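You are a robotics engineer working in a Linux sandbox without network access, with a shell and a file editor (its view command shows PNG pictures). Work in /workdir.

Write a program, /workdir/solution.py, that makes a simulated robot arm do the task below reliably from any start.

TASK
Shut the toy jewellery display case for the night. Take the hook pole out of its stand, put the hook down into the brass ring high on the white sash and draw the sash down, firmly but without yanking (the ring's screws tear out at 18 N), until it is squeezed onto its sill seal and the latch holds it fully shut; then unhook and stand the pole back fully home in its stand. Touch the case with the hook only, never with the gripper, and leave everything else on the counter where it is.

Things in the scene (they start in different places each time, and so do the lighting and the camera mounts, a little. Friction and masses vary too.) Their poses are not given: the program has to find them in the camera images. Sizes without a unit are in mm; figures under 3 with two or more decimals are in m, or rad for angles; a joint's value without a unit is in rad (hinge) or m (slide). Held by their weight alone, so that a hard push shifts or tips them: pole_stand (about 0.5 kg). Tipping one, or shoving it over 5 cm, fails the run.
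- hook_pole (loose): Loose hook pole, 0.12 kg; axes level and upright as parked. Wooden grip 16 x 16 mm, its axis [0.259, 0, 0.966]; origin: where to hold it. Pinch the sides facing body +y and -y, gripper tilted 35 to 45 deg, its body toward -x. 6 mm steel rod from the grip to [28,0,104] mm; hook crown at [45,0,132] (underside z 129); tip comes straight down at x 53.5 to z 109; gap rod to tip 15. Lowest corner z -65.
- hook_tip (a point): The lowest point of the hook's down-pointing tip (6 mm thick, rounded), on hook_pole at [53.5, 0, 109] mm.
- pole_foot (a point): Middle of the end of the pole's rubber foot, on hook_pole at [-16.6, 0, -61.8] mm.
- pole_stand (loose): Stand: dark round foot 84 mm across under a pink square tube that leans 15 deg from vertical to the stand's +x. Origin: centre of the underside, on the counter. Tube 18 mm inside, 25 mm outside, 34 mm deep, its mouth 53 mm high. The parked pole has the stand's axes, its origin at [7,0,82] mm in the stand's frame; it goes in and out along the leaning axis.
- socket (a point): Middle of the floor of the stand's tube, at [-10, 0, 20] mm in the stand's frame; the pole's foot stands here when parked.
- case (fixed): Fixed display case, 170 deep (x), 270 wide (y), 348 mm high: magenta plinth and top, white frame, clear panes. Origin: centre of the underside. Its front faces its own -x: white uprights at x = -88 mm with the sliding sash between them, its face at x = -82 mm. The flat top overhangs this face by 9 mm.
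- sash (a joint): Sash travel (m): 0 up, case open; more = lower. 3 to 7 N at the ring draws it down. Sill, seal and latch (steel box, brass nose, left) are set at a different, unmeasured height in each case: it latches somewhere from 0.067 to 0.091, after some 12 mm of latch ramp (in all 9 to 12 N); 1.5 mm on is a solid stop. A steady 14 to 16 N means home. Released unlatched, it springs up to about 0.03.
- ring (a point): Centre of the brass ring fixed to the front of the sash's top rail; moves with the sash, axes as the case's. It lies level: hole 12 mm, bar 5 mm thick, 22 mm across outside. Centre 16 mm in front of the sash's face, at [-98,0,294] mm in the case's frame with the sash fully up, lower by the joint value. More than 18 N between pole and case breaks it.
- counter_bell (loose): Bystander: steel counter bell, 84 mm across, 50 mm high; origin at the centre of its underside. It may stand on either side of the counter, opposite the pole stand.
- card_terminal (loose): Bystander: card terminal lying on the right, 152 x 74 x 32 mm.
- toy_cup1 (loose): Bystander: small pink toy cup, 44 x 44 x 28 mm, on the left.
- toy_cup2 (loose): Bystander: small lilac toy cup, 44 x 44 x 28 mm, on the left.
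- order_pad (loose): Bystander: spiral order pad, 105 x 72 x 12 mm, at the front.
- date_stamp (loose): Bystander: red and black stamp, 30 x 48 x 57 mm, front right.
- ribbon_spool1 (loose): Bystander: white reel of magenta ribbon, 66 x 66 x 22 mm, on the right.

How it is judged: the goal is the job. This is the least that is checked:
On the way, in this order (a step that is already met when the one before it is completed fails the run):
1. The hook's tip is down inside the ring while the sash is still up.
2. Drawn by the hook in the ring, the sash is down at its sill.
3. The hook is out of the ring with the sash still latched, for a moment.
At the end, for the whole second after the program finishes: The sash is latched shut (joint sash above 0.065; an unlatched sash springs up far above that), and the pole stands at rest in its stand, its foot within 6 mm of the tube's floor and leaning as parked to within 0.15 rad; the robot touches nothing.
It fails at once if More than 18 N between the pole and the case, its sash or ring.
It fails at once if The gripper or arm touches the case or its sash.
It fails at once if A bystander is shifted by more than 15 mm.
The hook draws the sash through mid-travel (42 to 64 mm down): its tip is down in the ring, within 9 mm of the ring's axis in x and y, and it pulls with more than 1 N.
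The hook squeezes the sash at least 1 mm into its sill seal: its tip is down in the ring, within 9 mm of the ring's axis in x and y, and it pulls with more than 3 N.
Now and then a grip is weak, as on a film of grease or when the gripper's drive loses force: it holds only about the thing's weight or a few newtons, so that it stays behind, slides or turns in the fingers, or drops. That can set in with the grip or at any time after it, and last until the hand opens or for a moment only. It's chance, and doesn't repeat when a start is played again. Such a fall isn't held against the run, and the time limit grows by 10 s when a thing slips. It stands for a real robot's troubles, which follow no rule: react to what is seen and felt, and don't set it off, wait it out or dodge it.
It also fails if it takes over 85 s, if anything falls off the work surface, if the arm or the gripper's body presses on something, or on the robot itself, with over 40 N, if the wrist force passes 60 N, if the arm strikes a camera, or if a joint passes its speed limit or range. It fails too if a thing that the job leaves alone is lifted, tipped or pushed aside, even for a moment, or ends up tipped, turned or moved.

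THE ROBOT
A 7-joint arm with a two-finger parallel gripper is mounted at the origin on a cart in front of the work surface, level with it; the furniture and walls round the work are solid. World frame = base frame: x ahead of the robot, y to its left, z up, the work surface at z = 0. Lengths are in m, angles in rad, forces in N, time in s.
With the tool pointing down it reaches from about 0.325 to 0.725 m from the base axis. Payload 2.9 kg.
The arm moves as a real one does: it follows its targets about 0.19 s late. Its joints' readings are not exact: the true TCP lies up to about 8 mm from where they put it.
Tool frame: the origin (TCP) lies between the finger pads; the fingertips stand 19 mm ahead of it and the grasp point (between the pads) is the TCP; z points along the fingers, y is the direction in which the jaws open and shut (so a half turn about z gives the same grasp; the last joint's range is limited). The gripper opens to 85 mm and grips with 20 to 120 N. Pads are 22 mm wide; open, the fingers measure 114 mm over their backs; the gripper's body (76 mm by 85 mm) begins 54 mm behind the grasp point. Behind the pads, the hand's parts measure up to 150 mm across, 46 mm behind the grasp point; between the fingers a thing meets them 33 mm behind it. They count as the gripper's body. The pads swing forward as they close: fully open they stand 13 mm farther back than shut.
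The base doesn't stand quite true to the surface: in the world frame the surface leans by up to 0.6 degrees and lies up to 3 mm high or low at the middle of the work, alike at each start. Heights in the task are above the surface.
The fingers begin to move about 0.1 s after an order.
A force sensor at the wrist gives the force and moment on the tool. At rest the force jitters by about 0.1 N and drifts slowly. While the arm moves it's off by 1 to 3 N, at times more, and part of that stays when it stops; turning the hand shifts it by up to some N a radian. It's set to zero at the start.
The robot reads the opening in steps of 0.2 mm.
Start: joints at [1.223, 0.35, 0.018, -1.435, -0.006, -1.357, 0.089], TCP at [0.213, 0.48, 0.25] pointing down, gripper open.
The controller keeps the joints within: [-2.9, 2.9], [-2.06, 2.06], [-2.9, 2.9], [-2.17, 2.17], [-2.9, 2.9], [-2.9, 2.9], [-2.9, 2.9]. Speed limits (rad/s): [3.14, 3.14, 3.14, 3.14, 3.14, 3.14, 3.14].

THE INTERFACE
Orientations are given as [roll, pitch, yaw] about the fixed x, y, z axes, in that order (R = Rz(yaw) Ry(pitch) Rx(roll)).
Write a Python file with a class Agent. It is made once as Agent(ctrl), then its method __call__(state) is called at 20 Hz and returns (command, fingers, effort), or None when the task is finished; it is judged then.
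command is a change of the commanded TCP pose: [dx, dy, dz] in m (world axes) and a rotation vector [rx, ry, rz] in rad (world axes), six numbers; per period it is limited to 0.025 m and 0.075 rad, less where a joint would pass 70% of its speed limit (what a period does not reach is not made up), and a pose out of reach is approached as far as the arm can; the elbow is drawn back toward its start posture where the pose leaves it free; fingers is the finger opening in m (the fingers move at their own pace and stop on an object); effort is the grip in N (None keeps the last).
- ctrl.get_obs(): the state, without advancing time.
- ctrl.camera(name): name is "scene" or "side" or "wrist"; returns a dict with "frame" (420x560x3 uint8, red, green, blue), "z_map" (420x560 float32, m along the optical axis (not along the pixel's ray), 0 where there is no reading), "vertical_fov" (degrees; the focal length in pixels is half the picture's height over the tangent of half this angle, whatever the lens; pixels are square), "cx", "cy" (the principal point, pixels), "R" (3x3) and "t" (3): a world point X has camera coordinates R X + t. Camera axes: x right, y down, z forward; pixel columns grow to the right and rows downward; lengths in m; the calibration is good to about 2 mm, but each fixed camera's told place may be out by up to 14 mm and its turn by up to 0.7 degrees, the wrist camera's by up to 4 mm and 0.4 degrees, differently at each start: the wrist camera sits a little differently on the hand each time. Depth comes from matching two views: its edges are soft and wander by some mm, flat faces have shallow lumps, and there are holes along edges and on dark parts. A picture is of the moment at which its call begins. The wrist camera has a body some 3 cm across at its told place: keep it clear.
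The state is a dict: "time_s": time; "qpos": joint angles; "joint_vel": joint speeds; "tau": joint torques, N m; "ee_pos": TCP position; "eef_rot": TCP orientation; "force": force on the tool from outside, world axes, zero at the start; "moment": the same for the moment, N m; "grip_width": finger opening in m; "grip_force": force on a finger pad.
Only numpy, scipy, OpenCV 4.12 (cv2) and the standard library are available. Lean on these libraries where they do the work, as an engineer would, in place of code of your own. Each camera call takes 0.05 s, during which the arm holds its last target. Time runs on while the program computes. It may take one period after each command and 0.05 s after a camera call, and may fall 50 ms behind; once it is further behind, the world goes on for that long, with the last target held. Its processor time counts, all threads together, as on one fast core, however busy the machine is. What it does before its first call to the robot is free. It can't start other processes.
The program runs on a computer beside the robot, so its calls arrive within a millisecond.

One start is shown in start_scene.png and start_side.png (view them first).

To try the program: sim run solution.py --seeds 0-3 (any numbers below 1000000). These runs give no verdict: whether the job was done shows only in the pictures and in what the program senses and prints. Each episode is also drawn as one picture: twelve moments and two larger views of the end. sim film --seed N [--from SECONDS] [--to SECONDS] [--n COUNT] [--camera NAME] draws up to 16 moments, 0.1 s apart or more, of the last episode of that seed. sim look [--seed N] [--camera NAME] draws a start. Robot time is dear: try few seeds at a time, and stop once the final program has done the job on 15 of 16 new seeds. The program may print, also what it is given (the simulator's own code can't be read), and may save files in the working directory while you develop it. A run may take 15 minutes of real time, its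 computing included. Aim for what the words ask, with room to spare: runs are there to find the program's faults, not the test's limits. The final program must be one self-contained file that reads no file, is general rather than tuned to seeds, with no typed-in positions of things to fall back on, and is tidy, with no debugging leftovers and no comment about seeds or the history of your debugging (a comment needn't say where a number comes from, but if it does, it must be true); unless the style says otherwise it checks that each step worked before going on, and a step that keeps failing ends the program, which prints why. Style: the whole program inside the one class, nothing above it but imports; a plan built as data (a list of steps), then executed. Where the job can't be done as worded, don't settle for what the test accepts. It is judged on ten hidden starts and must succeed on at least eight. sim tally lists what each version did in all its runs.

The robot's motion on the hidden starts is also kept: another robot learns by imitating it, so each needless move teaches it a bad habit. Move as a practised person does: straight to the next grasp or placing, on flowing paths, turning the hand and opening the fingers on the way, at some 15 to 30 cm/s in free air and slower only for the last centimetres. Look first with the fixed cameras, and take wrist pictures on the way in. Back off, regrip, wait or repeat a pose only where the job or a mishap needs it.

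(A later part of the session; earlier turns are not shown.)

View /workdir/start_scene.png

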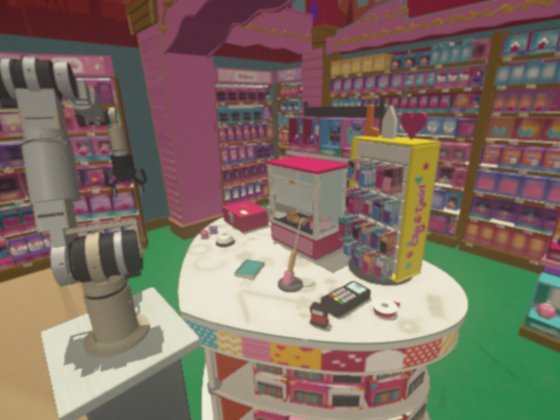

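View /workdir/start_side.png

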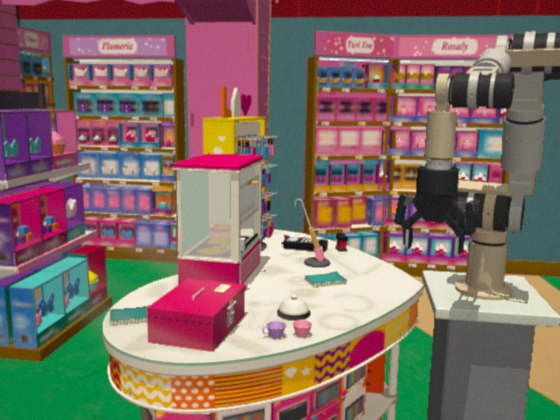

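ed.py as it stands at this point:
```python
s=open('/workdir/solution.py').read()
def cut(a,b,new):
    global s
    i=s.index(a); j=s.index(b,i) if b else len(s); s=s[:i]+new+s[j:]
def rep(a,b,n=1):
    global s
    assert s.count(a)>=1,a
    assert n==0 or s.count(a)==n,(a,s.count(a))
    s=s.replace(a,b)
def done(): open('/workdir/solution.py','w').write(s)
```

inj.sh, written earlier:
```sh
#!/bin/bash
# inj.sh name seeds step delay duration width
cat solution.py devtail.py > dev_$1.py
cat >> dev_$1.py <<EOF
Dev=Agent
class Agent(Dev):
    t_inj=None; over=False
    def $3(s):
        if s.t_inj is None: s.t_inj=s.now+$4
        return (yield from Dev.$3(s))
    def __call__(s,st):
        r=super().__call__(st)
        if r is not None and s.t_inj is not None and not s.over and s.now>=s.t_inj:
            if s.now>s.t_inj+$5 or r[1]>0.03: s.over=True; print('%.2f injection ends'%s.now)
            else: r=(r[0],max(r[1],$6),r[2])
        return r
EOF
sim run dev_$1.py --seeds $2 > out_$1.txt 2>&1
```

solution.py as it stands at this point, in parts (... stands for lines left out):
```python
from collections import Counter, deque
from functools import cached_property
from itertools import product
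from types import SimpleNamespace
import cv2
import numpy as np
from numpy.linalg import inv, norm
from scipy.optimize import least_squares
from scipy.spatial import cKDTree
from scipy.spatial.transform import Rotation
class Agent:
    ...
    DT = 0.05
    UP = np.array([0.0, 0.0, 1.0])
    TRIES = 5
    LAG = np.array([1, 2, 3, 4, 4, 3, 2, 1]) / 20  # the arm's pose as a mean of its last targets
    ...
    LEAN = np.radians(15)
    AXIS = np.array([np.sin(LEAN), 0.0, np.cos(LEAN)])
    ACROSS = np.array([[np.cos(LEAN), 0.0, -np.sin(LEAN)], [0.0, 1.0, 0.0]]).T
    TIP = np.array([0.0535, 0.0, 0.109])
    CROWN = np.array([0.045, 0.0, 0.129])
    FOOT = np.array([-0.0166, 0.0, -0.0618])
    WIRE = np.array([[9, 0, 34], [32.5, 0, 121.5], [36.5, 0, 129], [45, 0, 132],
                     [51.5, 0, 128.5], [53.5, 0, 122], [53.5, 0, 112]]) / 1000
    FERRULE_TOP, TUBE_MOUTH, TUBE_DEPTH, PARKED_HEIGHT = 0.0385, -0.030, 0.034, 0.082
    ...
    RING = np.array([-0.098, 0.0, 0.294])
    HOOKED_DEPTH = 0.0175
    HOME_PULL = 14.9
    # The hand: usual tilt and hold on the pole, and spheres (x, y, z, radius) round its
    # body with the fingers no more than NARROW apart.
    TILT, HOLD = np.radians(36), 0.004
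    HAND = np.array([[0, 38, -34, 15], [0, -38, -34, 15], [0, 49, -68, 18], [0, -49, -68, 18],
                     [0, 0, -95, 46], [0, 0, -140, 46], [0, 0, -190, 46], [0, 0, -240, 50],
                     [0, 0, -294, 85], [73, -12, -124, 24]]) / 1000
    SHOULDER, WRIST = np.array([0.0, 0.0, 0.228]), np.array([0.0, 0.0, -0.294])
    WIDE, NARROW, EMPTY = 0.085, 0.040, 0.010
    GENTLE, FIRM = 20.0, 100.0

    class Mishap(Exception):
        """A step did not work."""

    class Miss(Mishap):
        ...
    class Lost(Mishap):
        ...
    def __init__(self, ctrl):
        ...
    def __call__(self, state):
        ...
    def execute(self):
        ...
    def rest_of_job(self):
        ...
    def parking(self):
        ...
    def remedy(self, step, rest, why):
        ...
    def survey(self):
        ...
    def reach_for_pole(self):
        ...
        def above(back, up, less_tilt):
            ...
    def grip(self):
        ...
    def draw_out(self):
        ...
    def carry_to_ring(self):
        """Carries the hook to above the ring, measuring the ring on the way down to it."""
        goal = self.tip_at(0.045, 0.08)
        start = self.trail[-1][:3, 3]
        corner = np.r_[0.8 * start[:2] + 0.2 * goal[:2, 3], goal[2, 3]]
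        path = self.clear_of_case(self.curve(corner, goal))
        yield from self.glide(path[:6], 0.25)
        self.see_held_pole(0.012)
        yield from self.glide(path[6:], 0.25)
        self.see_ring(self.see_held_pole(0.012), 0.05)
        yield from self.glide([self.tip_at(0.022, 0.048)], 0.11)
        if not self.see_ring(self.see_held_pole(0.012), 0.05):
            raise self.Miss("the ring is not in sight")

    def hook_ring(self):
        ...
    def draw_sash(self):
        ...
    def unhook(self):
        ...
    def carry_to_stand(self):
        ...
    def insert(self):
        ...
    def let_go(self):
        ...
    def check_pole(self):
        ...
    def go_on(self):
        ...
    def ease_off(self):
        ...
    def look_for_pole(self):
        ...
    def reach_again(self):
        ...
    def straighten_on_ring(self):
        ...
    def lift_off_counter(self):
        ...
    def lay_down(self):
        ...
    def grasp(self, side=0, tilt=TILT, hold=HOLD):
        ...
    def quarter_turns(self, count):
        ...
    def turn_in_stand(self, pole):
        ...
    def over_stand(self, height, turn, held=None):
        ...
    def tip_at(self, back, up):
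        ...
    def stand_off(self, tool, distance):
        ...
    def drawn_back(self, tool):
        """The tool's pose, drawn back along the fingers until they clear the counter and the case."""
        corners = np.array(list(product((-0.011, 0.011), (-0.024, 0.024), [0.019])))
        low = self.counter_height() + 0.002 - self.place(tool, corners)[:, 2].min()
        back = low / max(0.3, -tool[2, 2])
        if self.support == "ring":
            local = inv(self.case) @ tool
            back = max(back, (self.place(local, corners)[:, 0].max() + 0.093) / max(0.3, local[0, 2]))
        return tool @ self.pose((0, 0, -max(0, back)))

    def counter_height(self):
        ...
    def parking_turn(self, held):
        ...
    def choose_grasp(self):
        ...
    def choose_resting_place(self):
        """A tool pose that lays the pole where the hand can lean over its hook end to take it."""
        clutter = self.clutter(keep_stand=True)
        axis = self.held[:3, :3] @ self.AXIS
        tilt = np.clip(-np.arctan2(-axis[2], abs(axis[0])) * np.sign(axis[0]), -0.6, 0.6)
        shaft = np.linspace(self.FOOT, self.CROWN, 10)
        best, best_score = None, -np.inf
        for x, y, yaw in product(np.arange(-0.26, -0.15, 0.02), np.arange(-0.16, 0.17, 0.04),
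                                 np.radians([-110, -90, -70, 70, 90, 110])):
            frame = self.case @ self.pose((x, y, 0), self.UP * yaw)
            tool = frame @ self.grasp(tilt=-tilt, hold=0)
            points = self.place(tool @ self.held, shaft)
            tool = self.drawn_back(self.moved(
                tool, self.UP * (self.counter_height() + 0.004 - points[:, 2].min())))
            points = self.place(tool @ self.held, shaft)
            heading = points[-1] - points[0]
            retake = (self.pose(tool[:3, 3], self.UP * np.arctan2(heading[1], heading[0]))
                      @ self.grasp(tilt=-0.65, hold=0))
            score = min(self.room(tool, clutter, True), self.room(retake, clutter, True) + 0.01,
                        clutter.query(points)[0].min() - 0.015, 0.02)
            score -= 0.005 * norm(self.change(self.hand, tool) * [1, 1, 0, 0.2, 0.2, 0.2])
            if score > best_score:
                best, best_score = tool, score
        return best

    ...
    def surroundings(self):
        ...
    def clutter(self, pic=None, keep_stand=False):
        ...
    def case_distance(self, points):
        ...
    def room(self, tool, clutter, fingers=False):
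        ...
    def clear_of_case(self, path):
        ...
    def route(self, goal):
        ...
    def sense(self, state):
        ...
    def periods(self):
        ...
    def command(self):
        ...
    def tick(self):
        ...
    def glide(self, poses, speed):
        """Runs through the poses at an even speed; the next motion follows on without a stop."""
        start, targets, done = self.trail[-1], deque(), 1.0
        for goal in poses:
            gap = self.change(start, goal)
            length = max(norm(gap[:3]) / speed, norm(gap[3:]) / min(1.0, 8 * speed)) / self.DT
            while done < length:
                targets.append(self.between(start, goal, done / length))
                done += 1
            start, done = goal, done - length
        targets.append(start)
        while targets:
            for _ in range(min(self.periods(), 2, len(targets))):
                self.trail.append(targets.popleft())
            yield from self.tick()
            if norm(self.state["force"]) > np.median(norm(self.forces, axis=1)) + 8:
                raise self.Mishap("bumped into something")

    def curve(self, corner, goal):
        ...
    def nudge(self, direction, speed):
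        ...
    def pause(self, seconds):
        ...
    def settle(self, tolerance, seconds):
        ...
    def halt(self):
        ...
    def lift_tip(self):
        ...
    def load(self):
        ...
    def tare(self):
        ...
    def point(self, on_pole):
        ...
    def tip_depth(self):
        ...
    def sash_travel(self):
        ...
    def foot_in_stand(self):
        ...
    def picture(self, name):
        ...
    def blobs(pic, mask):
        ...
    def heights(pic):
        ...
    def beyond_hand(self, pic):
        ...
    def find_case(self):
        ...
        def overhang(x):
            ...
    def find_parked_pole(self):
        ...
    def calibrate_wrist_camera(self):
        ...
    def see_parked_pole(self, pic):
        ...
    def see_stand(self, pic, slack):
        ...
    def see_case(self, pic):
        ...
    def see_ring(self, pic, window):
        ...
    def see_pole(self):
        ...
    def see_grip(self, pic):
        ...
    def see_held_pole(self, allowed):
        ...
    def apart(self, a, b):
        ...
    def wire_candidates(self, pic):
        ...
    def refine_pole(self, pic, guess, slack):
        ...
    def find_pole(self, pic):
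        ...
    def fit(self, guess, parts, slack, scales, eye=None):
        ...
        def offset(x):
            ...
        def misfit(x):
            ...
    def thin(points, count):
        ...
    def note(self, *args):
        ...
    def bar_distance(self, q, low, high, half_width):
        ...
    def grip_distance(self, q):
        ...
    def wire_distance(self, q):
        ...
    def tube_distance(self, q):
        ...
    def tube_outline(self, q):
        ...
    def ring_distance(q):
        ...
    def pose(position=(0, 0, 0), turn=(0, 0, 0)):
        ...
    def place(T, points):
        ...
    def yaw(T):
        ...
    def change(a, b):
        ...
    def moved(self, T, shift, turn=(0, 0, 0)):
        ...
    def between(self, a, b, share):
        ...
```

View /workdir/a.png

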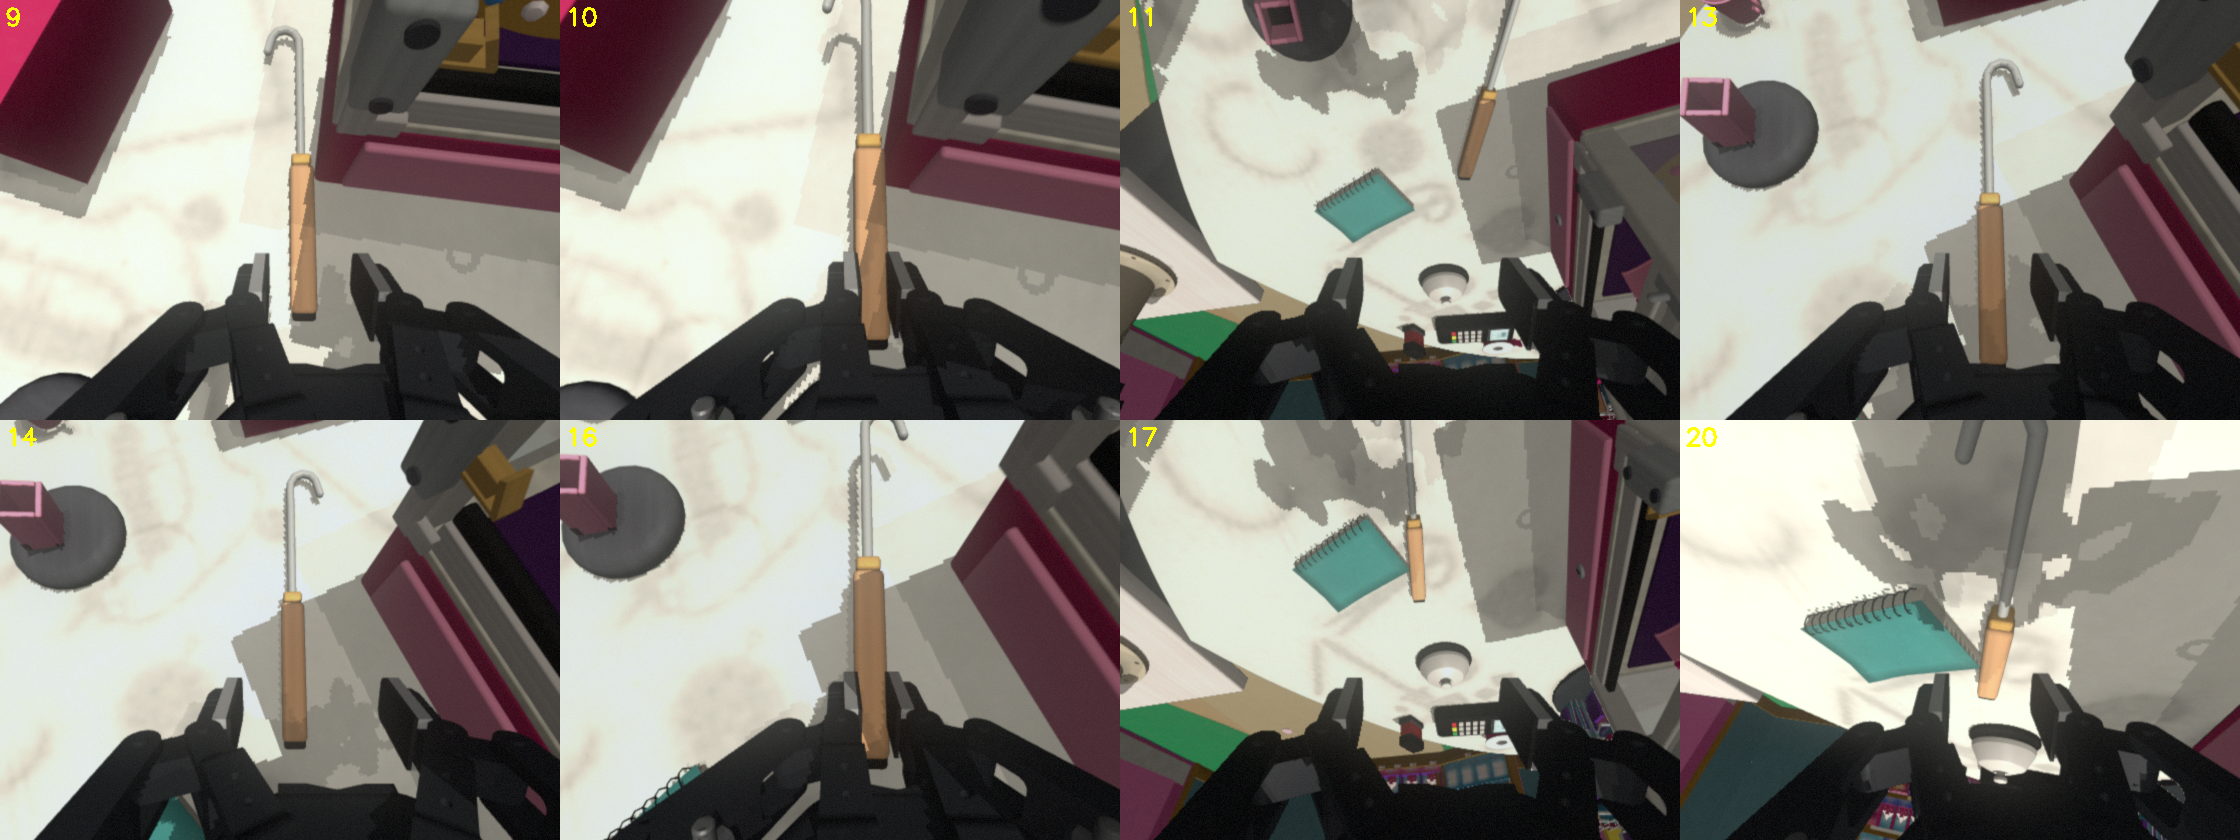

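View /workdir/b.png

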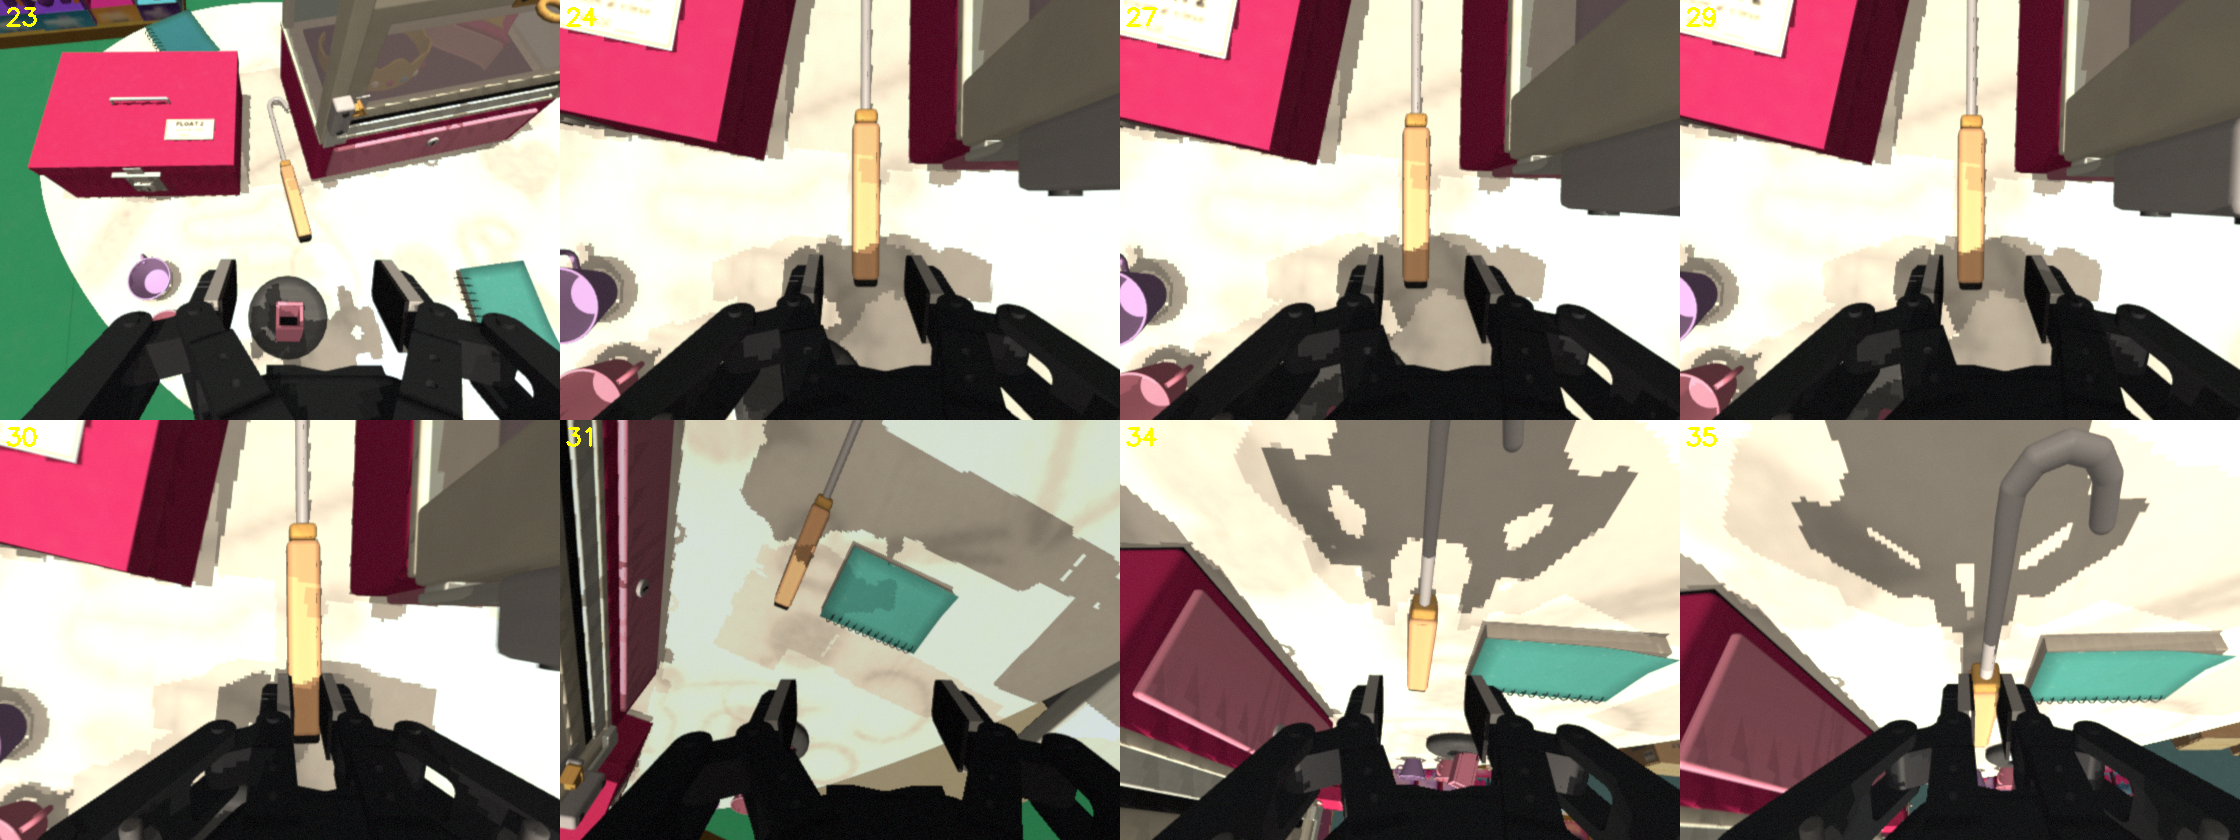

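```bash
cd /workdir && cat > e3.py <<'EOF'
from ed import *
rep("WIDE, NARROW, EMPTY = 0.085, 0.040, 0.010","WIDE, NARROW, EMPTY = 0.085, 0.040, 0.008")
rep('''        tilt = np.clip(-np.arctan2(-axis[2], abs(axis[0])) * np.sign(axis[0]), -0.6, 0.6)
''','''        level = np.clip(np.arcsin(axis[2]) * np.sign(axis[0]), -0.6, 0.6)
''')
rep("tool = frame @ self.grasp(tilt=-tilt, hold=0)","tool = frame @ self.grasp(tilt=level, hold=0)")
rep('''        low = self.counter_height() + 0.002 - self.place(tool, corners)[:, 2].min()
        back = low / max(0.3, -tool[2, 2])
''','''        counter = self.counter_height()
        if self.support == "counter":
            counter = self.place(self.pole, self.FOOT)[2] - 0.008
        back = (counter + 0.002 - self.place(tool, corners)[:, 2].min()) / max(0.3, -tool[2, 2])
''')
rep('''        targets.append(start)
        while targets:''','''        targets.append(start)
        at_start = norm(self.state["force"])
        while targets:''')
rep('''> np.median(norm(self.forces, axis=1)) + 8:''','''> max(at_start, np.median(norm(self.forces, axis=1))) + 8:''')
rep('''        self.see_held_pole(0.012)
        self.support = "ring"
''','''        self.see_held_pole(0.012)
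        yield from self.glide([self.tip_at(0, 0.007)], 0.04)
        self.support = "ring"
''')
done()
EOF
python3 e3.py; (./inj.sh e 9 carry_to_ring 0.1 99 0.0161 &  ./inj.sh d 4 carry_to_stand 0.3 99 0.0165 & wait); cut -c1-160 out_e.txt; cut -c1-160 out_d.txt
```

```text
seed 9: ran (77.31 s, 2.81 s of it while the program computed)
  peaks (forces smoothed over 0.04 s; joint_speed as a share of its limit): {'wrist_N': 14.04, 'joint_speed': 0.7}
  printed:
    0.31 case [731.5  31.6   0. ] [0.  0.  3.7] 0 pic 2 cpu 7
    0.31 pole [472.4 267.7  82. ] [0. 0. 0.] 0 pic 2 cpu 7
    1.76 rough [473.  267.   86.8] [ -1.    4.6 -14.1] 0.99 pic 3 cpu 99
    2.17 stand [468.9 269.4  84.2] [  0.    0.  -14.1] [  0.87 511.   111.  ] pic 4 cpu 38
    2.17 parked [473.3 267.6  86.9] [ -0.5   4.5 -14.2] 0.98 pic 4 cpu 54
    3.92 held [ 0.8 -0.1 -1. ] [0.2 0.1 0.4] [0.99 1.25 1.  ] pic 5 cpu 39
    4.72 search [596.8 200.6  27.7] [81.4 35.1 73.4] 0.52 pic 6 cpu 127
    4.7 s, carry_to_ring: the pole has dropped out of the hand
    4.72 injection ends
    5.86 case [744.3  32.4   0. ] [0. 0. 5.] 0.98 pic 7 cpu 19
    6.59 case [745.   32.5   0. ] [0. 0. 5.] 0.99 pic 8 cpu 27
    7.96 case [746.3  32.6   0. ] [0.  0.  4.9] 1.0 pic 9 cpu 15
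    9.38 case [744.7  32.5   0. ] [0.  0.  4.9] 0.99 pic 10 cpu 35
    11.88 case [746.4  32.6   0. ] [0.  0.  4.6] 1.0 pic 11 cpu 23
    11.9 s, check_pole: the pole is nowhere in sight
    12.57 case [746.2  32.6   0. ] [0.  0.  4.8] 1.0 pic 12 cpu 31
    16.28 case [746.5  32.6   0. ] [0.  0.  4.9] 1.0 pic 14 cpu 15
    17.68 case [744.7  32.5   0. ] [0.  0.  4.7] 1.0 pic 15 cpu 23
    20.08 case [746.3  32.6   0. ] [0.  0.  4.7] 0.99 pic 16 cpu 16
    20.1 s, check_pole: the pole is nowhere in sight
    20.69 case [746.4  32.6   0. ] [0.  0.  4.8] 1.0 pic 17 cpu 15
    22.98 search [621.5 207.9  14.4] [-170.2  -75.     6.6] 0.44 pic 18 cpu 91
    22.98 found on counter [620.8 207.9  14.5] [-171.1  -75.3    7.8] 0 pic 18 cpu 127
    22.98 foot [123.8 -55.1  -8.5] [0. 0. 0.] 0 pic 18 cpu 127
    26.82 held [40.1  0.3  3.6] [  7.5 -84.  173.8] [0.99 6.31 1.  ] pic 20 cpu 35
    32.84 case [745.5  32.5   0. ] [0.  0.  4.9] 1.0 pic 21 cpu 11
    36.82 case [746.4  32.6   0. ] [0. 0. 5.] 1.0 pic 23 cpu 27
    38.23 case [744.8  32.5   0. ] [0.  0.  4.8] 0.99 pic 24 cpu 19
    38.23 search [544.6 171.2  13.7] [-178.4  -75.    75. ] 0.54 pic 24 cpu 131
    38.23 found on counter [544.5 171.2  13.6] [-175.4  -74.8   72.2] 0 pic 24 cpu 179
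    38.23 foot [ 114.8 -140.8   -8.7] [0. 0. 0.] 0 pic 24 cpu 179
    41.65 search [543.7 171.6  11.6] [175.4 -75.6  80.7] 0.49 pic 25 cpu 139
    43.60 held [ 10.2  -0.2 -20.3] [  0.3 -29.9 178.7] [0.98 1.43 1.  ] pic 26 cpu 31
    49.00 stand [467.4 268.7  84.3] [  0.    0.  -13.8] [  0.89 146.    40.  ] pic 30 cpu 51
    49.35 foot [-0.   0.4  0. ] [0. 0. 0.] 0 pic 30 cpu 77
    49.40 foot [-0.3  0.6  0.1] [0. 0. 0.] 0 pic 30 cpu 81
    50.60 touch 0.0028
    51.65 case [743.5  32.4   0. ] [0.  0.  4.9] 0.91 pic 31 cpu 19
    51.65 search [473.4 267.8  86.1] [ 19.6 -14.1  73.8] 0.77 pic 31 cpu 83
    51.65 found on stand [473.1 267.8  85.8] [ 20.  -13.5  72. ] 0 pic 31 cpu 119
    51.65 foot [ 1.1 -0.5  3. ] [0. 0. 0.] 0 pic 31 cpu 119
    56.48 search [475.3 266.1  86.9] [ 19.4 -13.5  71.6] 0.75 pic 32 cpu 119
    56.48 stand [470.8 266.4  84.7] [  0.    0.  -13.1] [  0.9 470.  147. ] pic 32 cpu 171
    58.58 held [-0.7 -0.7  0.2] [-0.3  0.1  0.5] [0.99 0.54 1.  ] pic 33 cpu 27
    60.12 ring [645.5  20.5 295.3] [0.  0.  3.7] [  1. 258.] pic 35 cpu 43
    60.58 ring [645.7  20.3 295.4] [0.  0.  3.7] [  1. 206.] pic 36 cpu 35
    62.08 tip [-0.3  0.1  0.3] [-0.  -0.1  0. ] 0 pic 37 cpu 81
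    62.83 bearing 0.0159
    67.22 home 0.0699 pull 15.4
    70.33 stand [467.7 269.9  84.3] [  0.    0.  -13.3] [  0.88 171.    27.  ] pic 47 cpu 79
    70.78 stand [467.3 269.9  84.2] [  0.    0.  -13.3] [  0.89 126.    35.  ] pic 48 cpu 47
    71.67 foot [-1.6  1.7  0.4] [0. 0. 0.] 0 pic 48 cpu 115
    71.72 foot [-1.7  1.7  0.5] [0. 0. 0.] 0 pic 48 cpu 121
    71.92 touch 0.0320
    71.9 s, insert: the foot caught on the tube
    73.58 foot [-0.3  0.9  0.1] [0. 0. 0.] 0 pic 51 cpu 143
    74.78 touch 0.0025
    75.83 case [743.7  26.6   0. ] [0.  0.  4.8] 0.93 pic 52 cpu 15
    75.83 search [471.6 269.4  85. ] [  0.9   4.6 -11.2] 0.81 pic 52 cpu 83
    75.83 found on stand [471.6 269.4  85. ] [  0.9   4.6 -11.2] 0 pic 52 cpu 107
    75.83 foot [-0.6  0.9  2.8] [0. 0. 0.] 0 pic 52 cpu 107
    The sash is latched and the pole is back in its stand.
    weak drive 4.27 4.62 8
    saved 356266
seed 9 drawn, picture: /workdir/pics/film_39_9.png
1 run
seed 4: ran (50.6 s, 2.35 s of it while the program computed)
  peaks (forces smoothed over 0.04 s; joint_speed as a share of its limit): {'wrist_N': 13.76, 'joint_speed': 0.52}
  printed:
    0.29 case [737.6  47.4   0. ] [ 0.   0.  -8.3] 0 pic 2 cpu 7
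    0.29 pole [ 506.8 -198.3   82. ] [0. 0. 0.] 0 pic 2 cpu 7
    3.39 rough [ 513.7 -187.1   86.1] [0.  4.1 0.7] 0.99 pic 3 cpu 55
    3.79 parked [ 514.2 -185.9   86.9] [ 0.3  4.1 -0.3] 0.99 pic 4 cpu 55
    5.54 held [-0.7 -0.1  1.2] [-0.5  0.2  0.1] [0.98 1.27 1.  ] pic 5 cpu 27
    6.94 ring [653.2  61.7 277. ] [ 0.   0.  -8.3] [  0.99 154.  ] pic 7 cpu 43
    7.54 ring [653.2  61.2 276.5] [ 0.   0.  -8.3] [  1. 241.] pic 8 cpu 43
    8.94 tip [0.2 1.2 0.4] [ 0.  -0.1  0. ] 0 pic 9 cpu 81
    9.59 bearing 0.0139
    13.54 home 0.0692 pull 14.2
    15.54 search [577.8 -17.5 100.9] [ -5.6  14.9 -37.5] 0.58 pic 16 cpu 135
    15.5 s, carry_to_stand: the pole has dropped out of the hand
    15.54 injection ends
    16.67 case [751.8  46.8   0. ] [ 0.   0.  -6.7] 0.92 pic 17 cpu 59
    16.67 search [633.2 -81.7  17.5] [ 13.1  68.3 -36.8] 0.5 pic 17 cpu 159
    16.67 found on counter [633.2 -81.7  17.5] [ 13.2  68.4 -36.6] 0 pic 17 cpu 183
    16.67 foot [ 99.4 153.8 -12.1] [0. 0. 0.] 0 pic 17 cpu 183
    19.03 case [750.4  47.    0. ] [ 0.   0.  -6.7] 0.84 pic 18 cpu 23
    19.03 search [635.1 -82.9  15.7] [-175.2  -80.8  -54.3] 0.61 pic 18 cpu 187
    20.44 case [750.4  47.    0. ] [ 0.   0.  -6.8] 0.87 pic 19 cpu 11
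    20.44 search [633.6 -84.   15.7] [-161.6  -80.3  -66.4] 0.66 pic 19 cpu 71
    22.5 s, lift_off_counter: the grip has slid out of the fingers
    23.52 case [750.3  47.    0. ] [ 0.   0.  -6.8] 0.82 pic 20 cpu 23
    23.52 search [632.1 -84.3  15.7] [177.1 -80.7 -44.1] 0.63 pic 20 cpu 107
    23.52 found on counter [635.8 -88.4  16.2] [177.7 -80.8 -44.8] 0 pic 20 cpu 147
    23.52 foot [100.1 145.4 -13.2] [0. 0. 0.] 0 pic 20 cpu 147
    24.57 case [750.2  47.    0. ] [ 0.   0.  -6.7] 0.86 pic 21 cpu 19
    24.57 search [633.7 -83.3  15.5] [165.2 -80.5 -33.8] 0.6 pic 21 cpu 111
    26.59 held [43.9  0.5 -6.7] [-175.7  -80.8   -4.2] [0.98 7.69 1.  ] pic 22 cpu 23
    31.01 case [749.2  47.1   0. ] [ 0.   0.  -6.9] 0.86 pic 23 cpu 18
    31.01 search [549.9 -51.2  14.5] [-156.9  -79.7  -98.7] 0.55 pic 23 cpu 94
    31.01 found on counter [550.1 -51.2  14.6] [-149.   -79.  -106.3] 0 pic 23 cpu 118
    31.01 foot [ 42.6 197.7 -14.5] [0. 0. 0.] 0 pic 23 cpu 118
    34.67 case [749.3  47.1   0. ] [ 0.   0.  -7.1] 0.91 pic 24 cpu 23
    34.67 search [550.1 -52.3  15.7] [-161.   -80.6  -94.4] 0.46 pic 24 cpu 127
    36.50 held [  5.8  -0.2 -12.8] [-1.00e-01 -2.99e+01 -1.79e+02] [0.99 3.2  1.  ] pic 25 cpu 39
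    41.15 stand [ 511.6 -189.4   84.7] [ 0.   0.  -0.2] [ 0.79 60.   12.  ] pic 27 cpu 75
    41.45 stand [ 510.8 -193.9   84.7] [ 0.   0.  -0.3] [ 0.85 63.   11.  ] pic 28 cpu 91
    41.90 stand [ 510.  -195.6   84.7] [ 0.   0.  -0.4] [ 0.79 57.   10.  ] pic 29 cpu 55
    42.75 touch 0.0355
    42.8 s, insert: the foot caught on the tube
    44.45 touch 0.0355
    44.5 s, insert: the foot caught on the tube
    46.10 touch 0.0357
    46.1 s, insert: the foot caught on the tube
    47.65 touch 0.0358
    47.6 s, insert: the foot caught on the tube
    49.30 touch 0.0357
    49.3 s, insert: the foot caught on the tube
    Giving up: insert keeps failing.
    weak drive 15.29 22.42 10
    saved 30f65e
seed 4 drawn, picture: /workdir/pics/film_40_4.png
1 run
```

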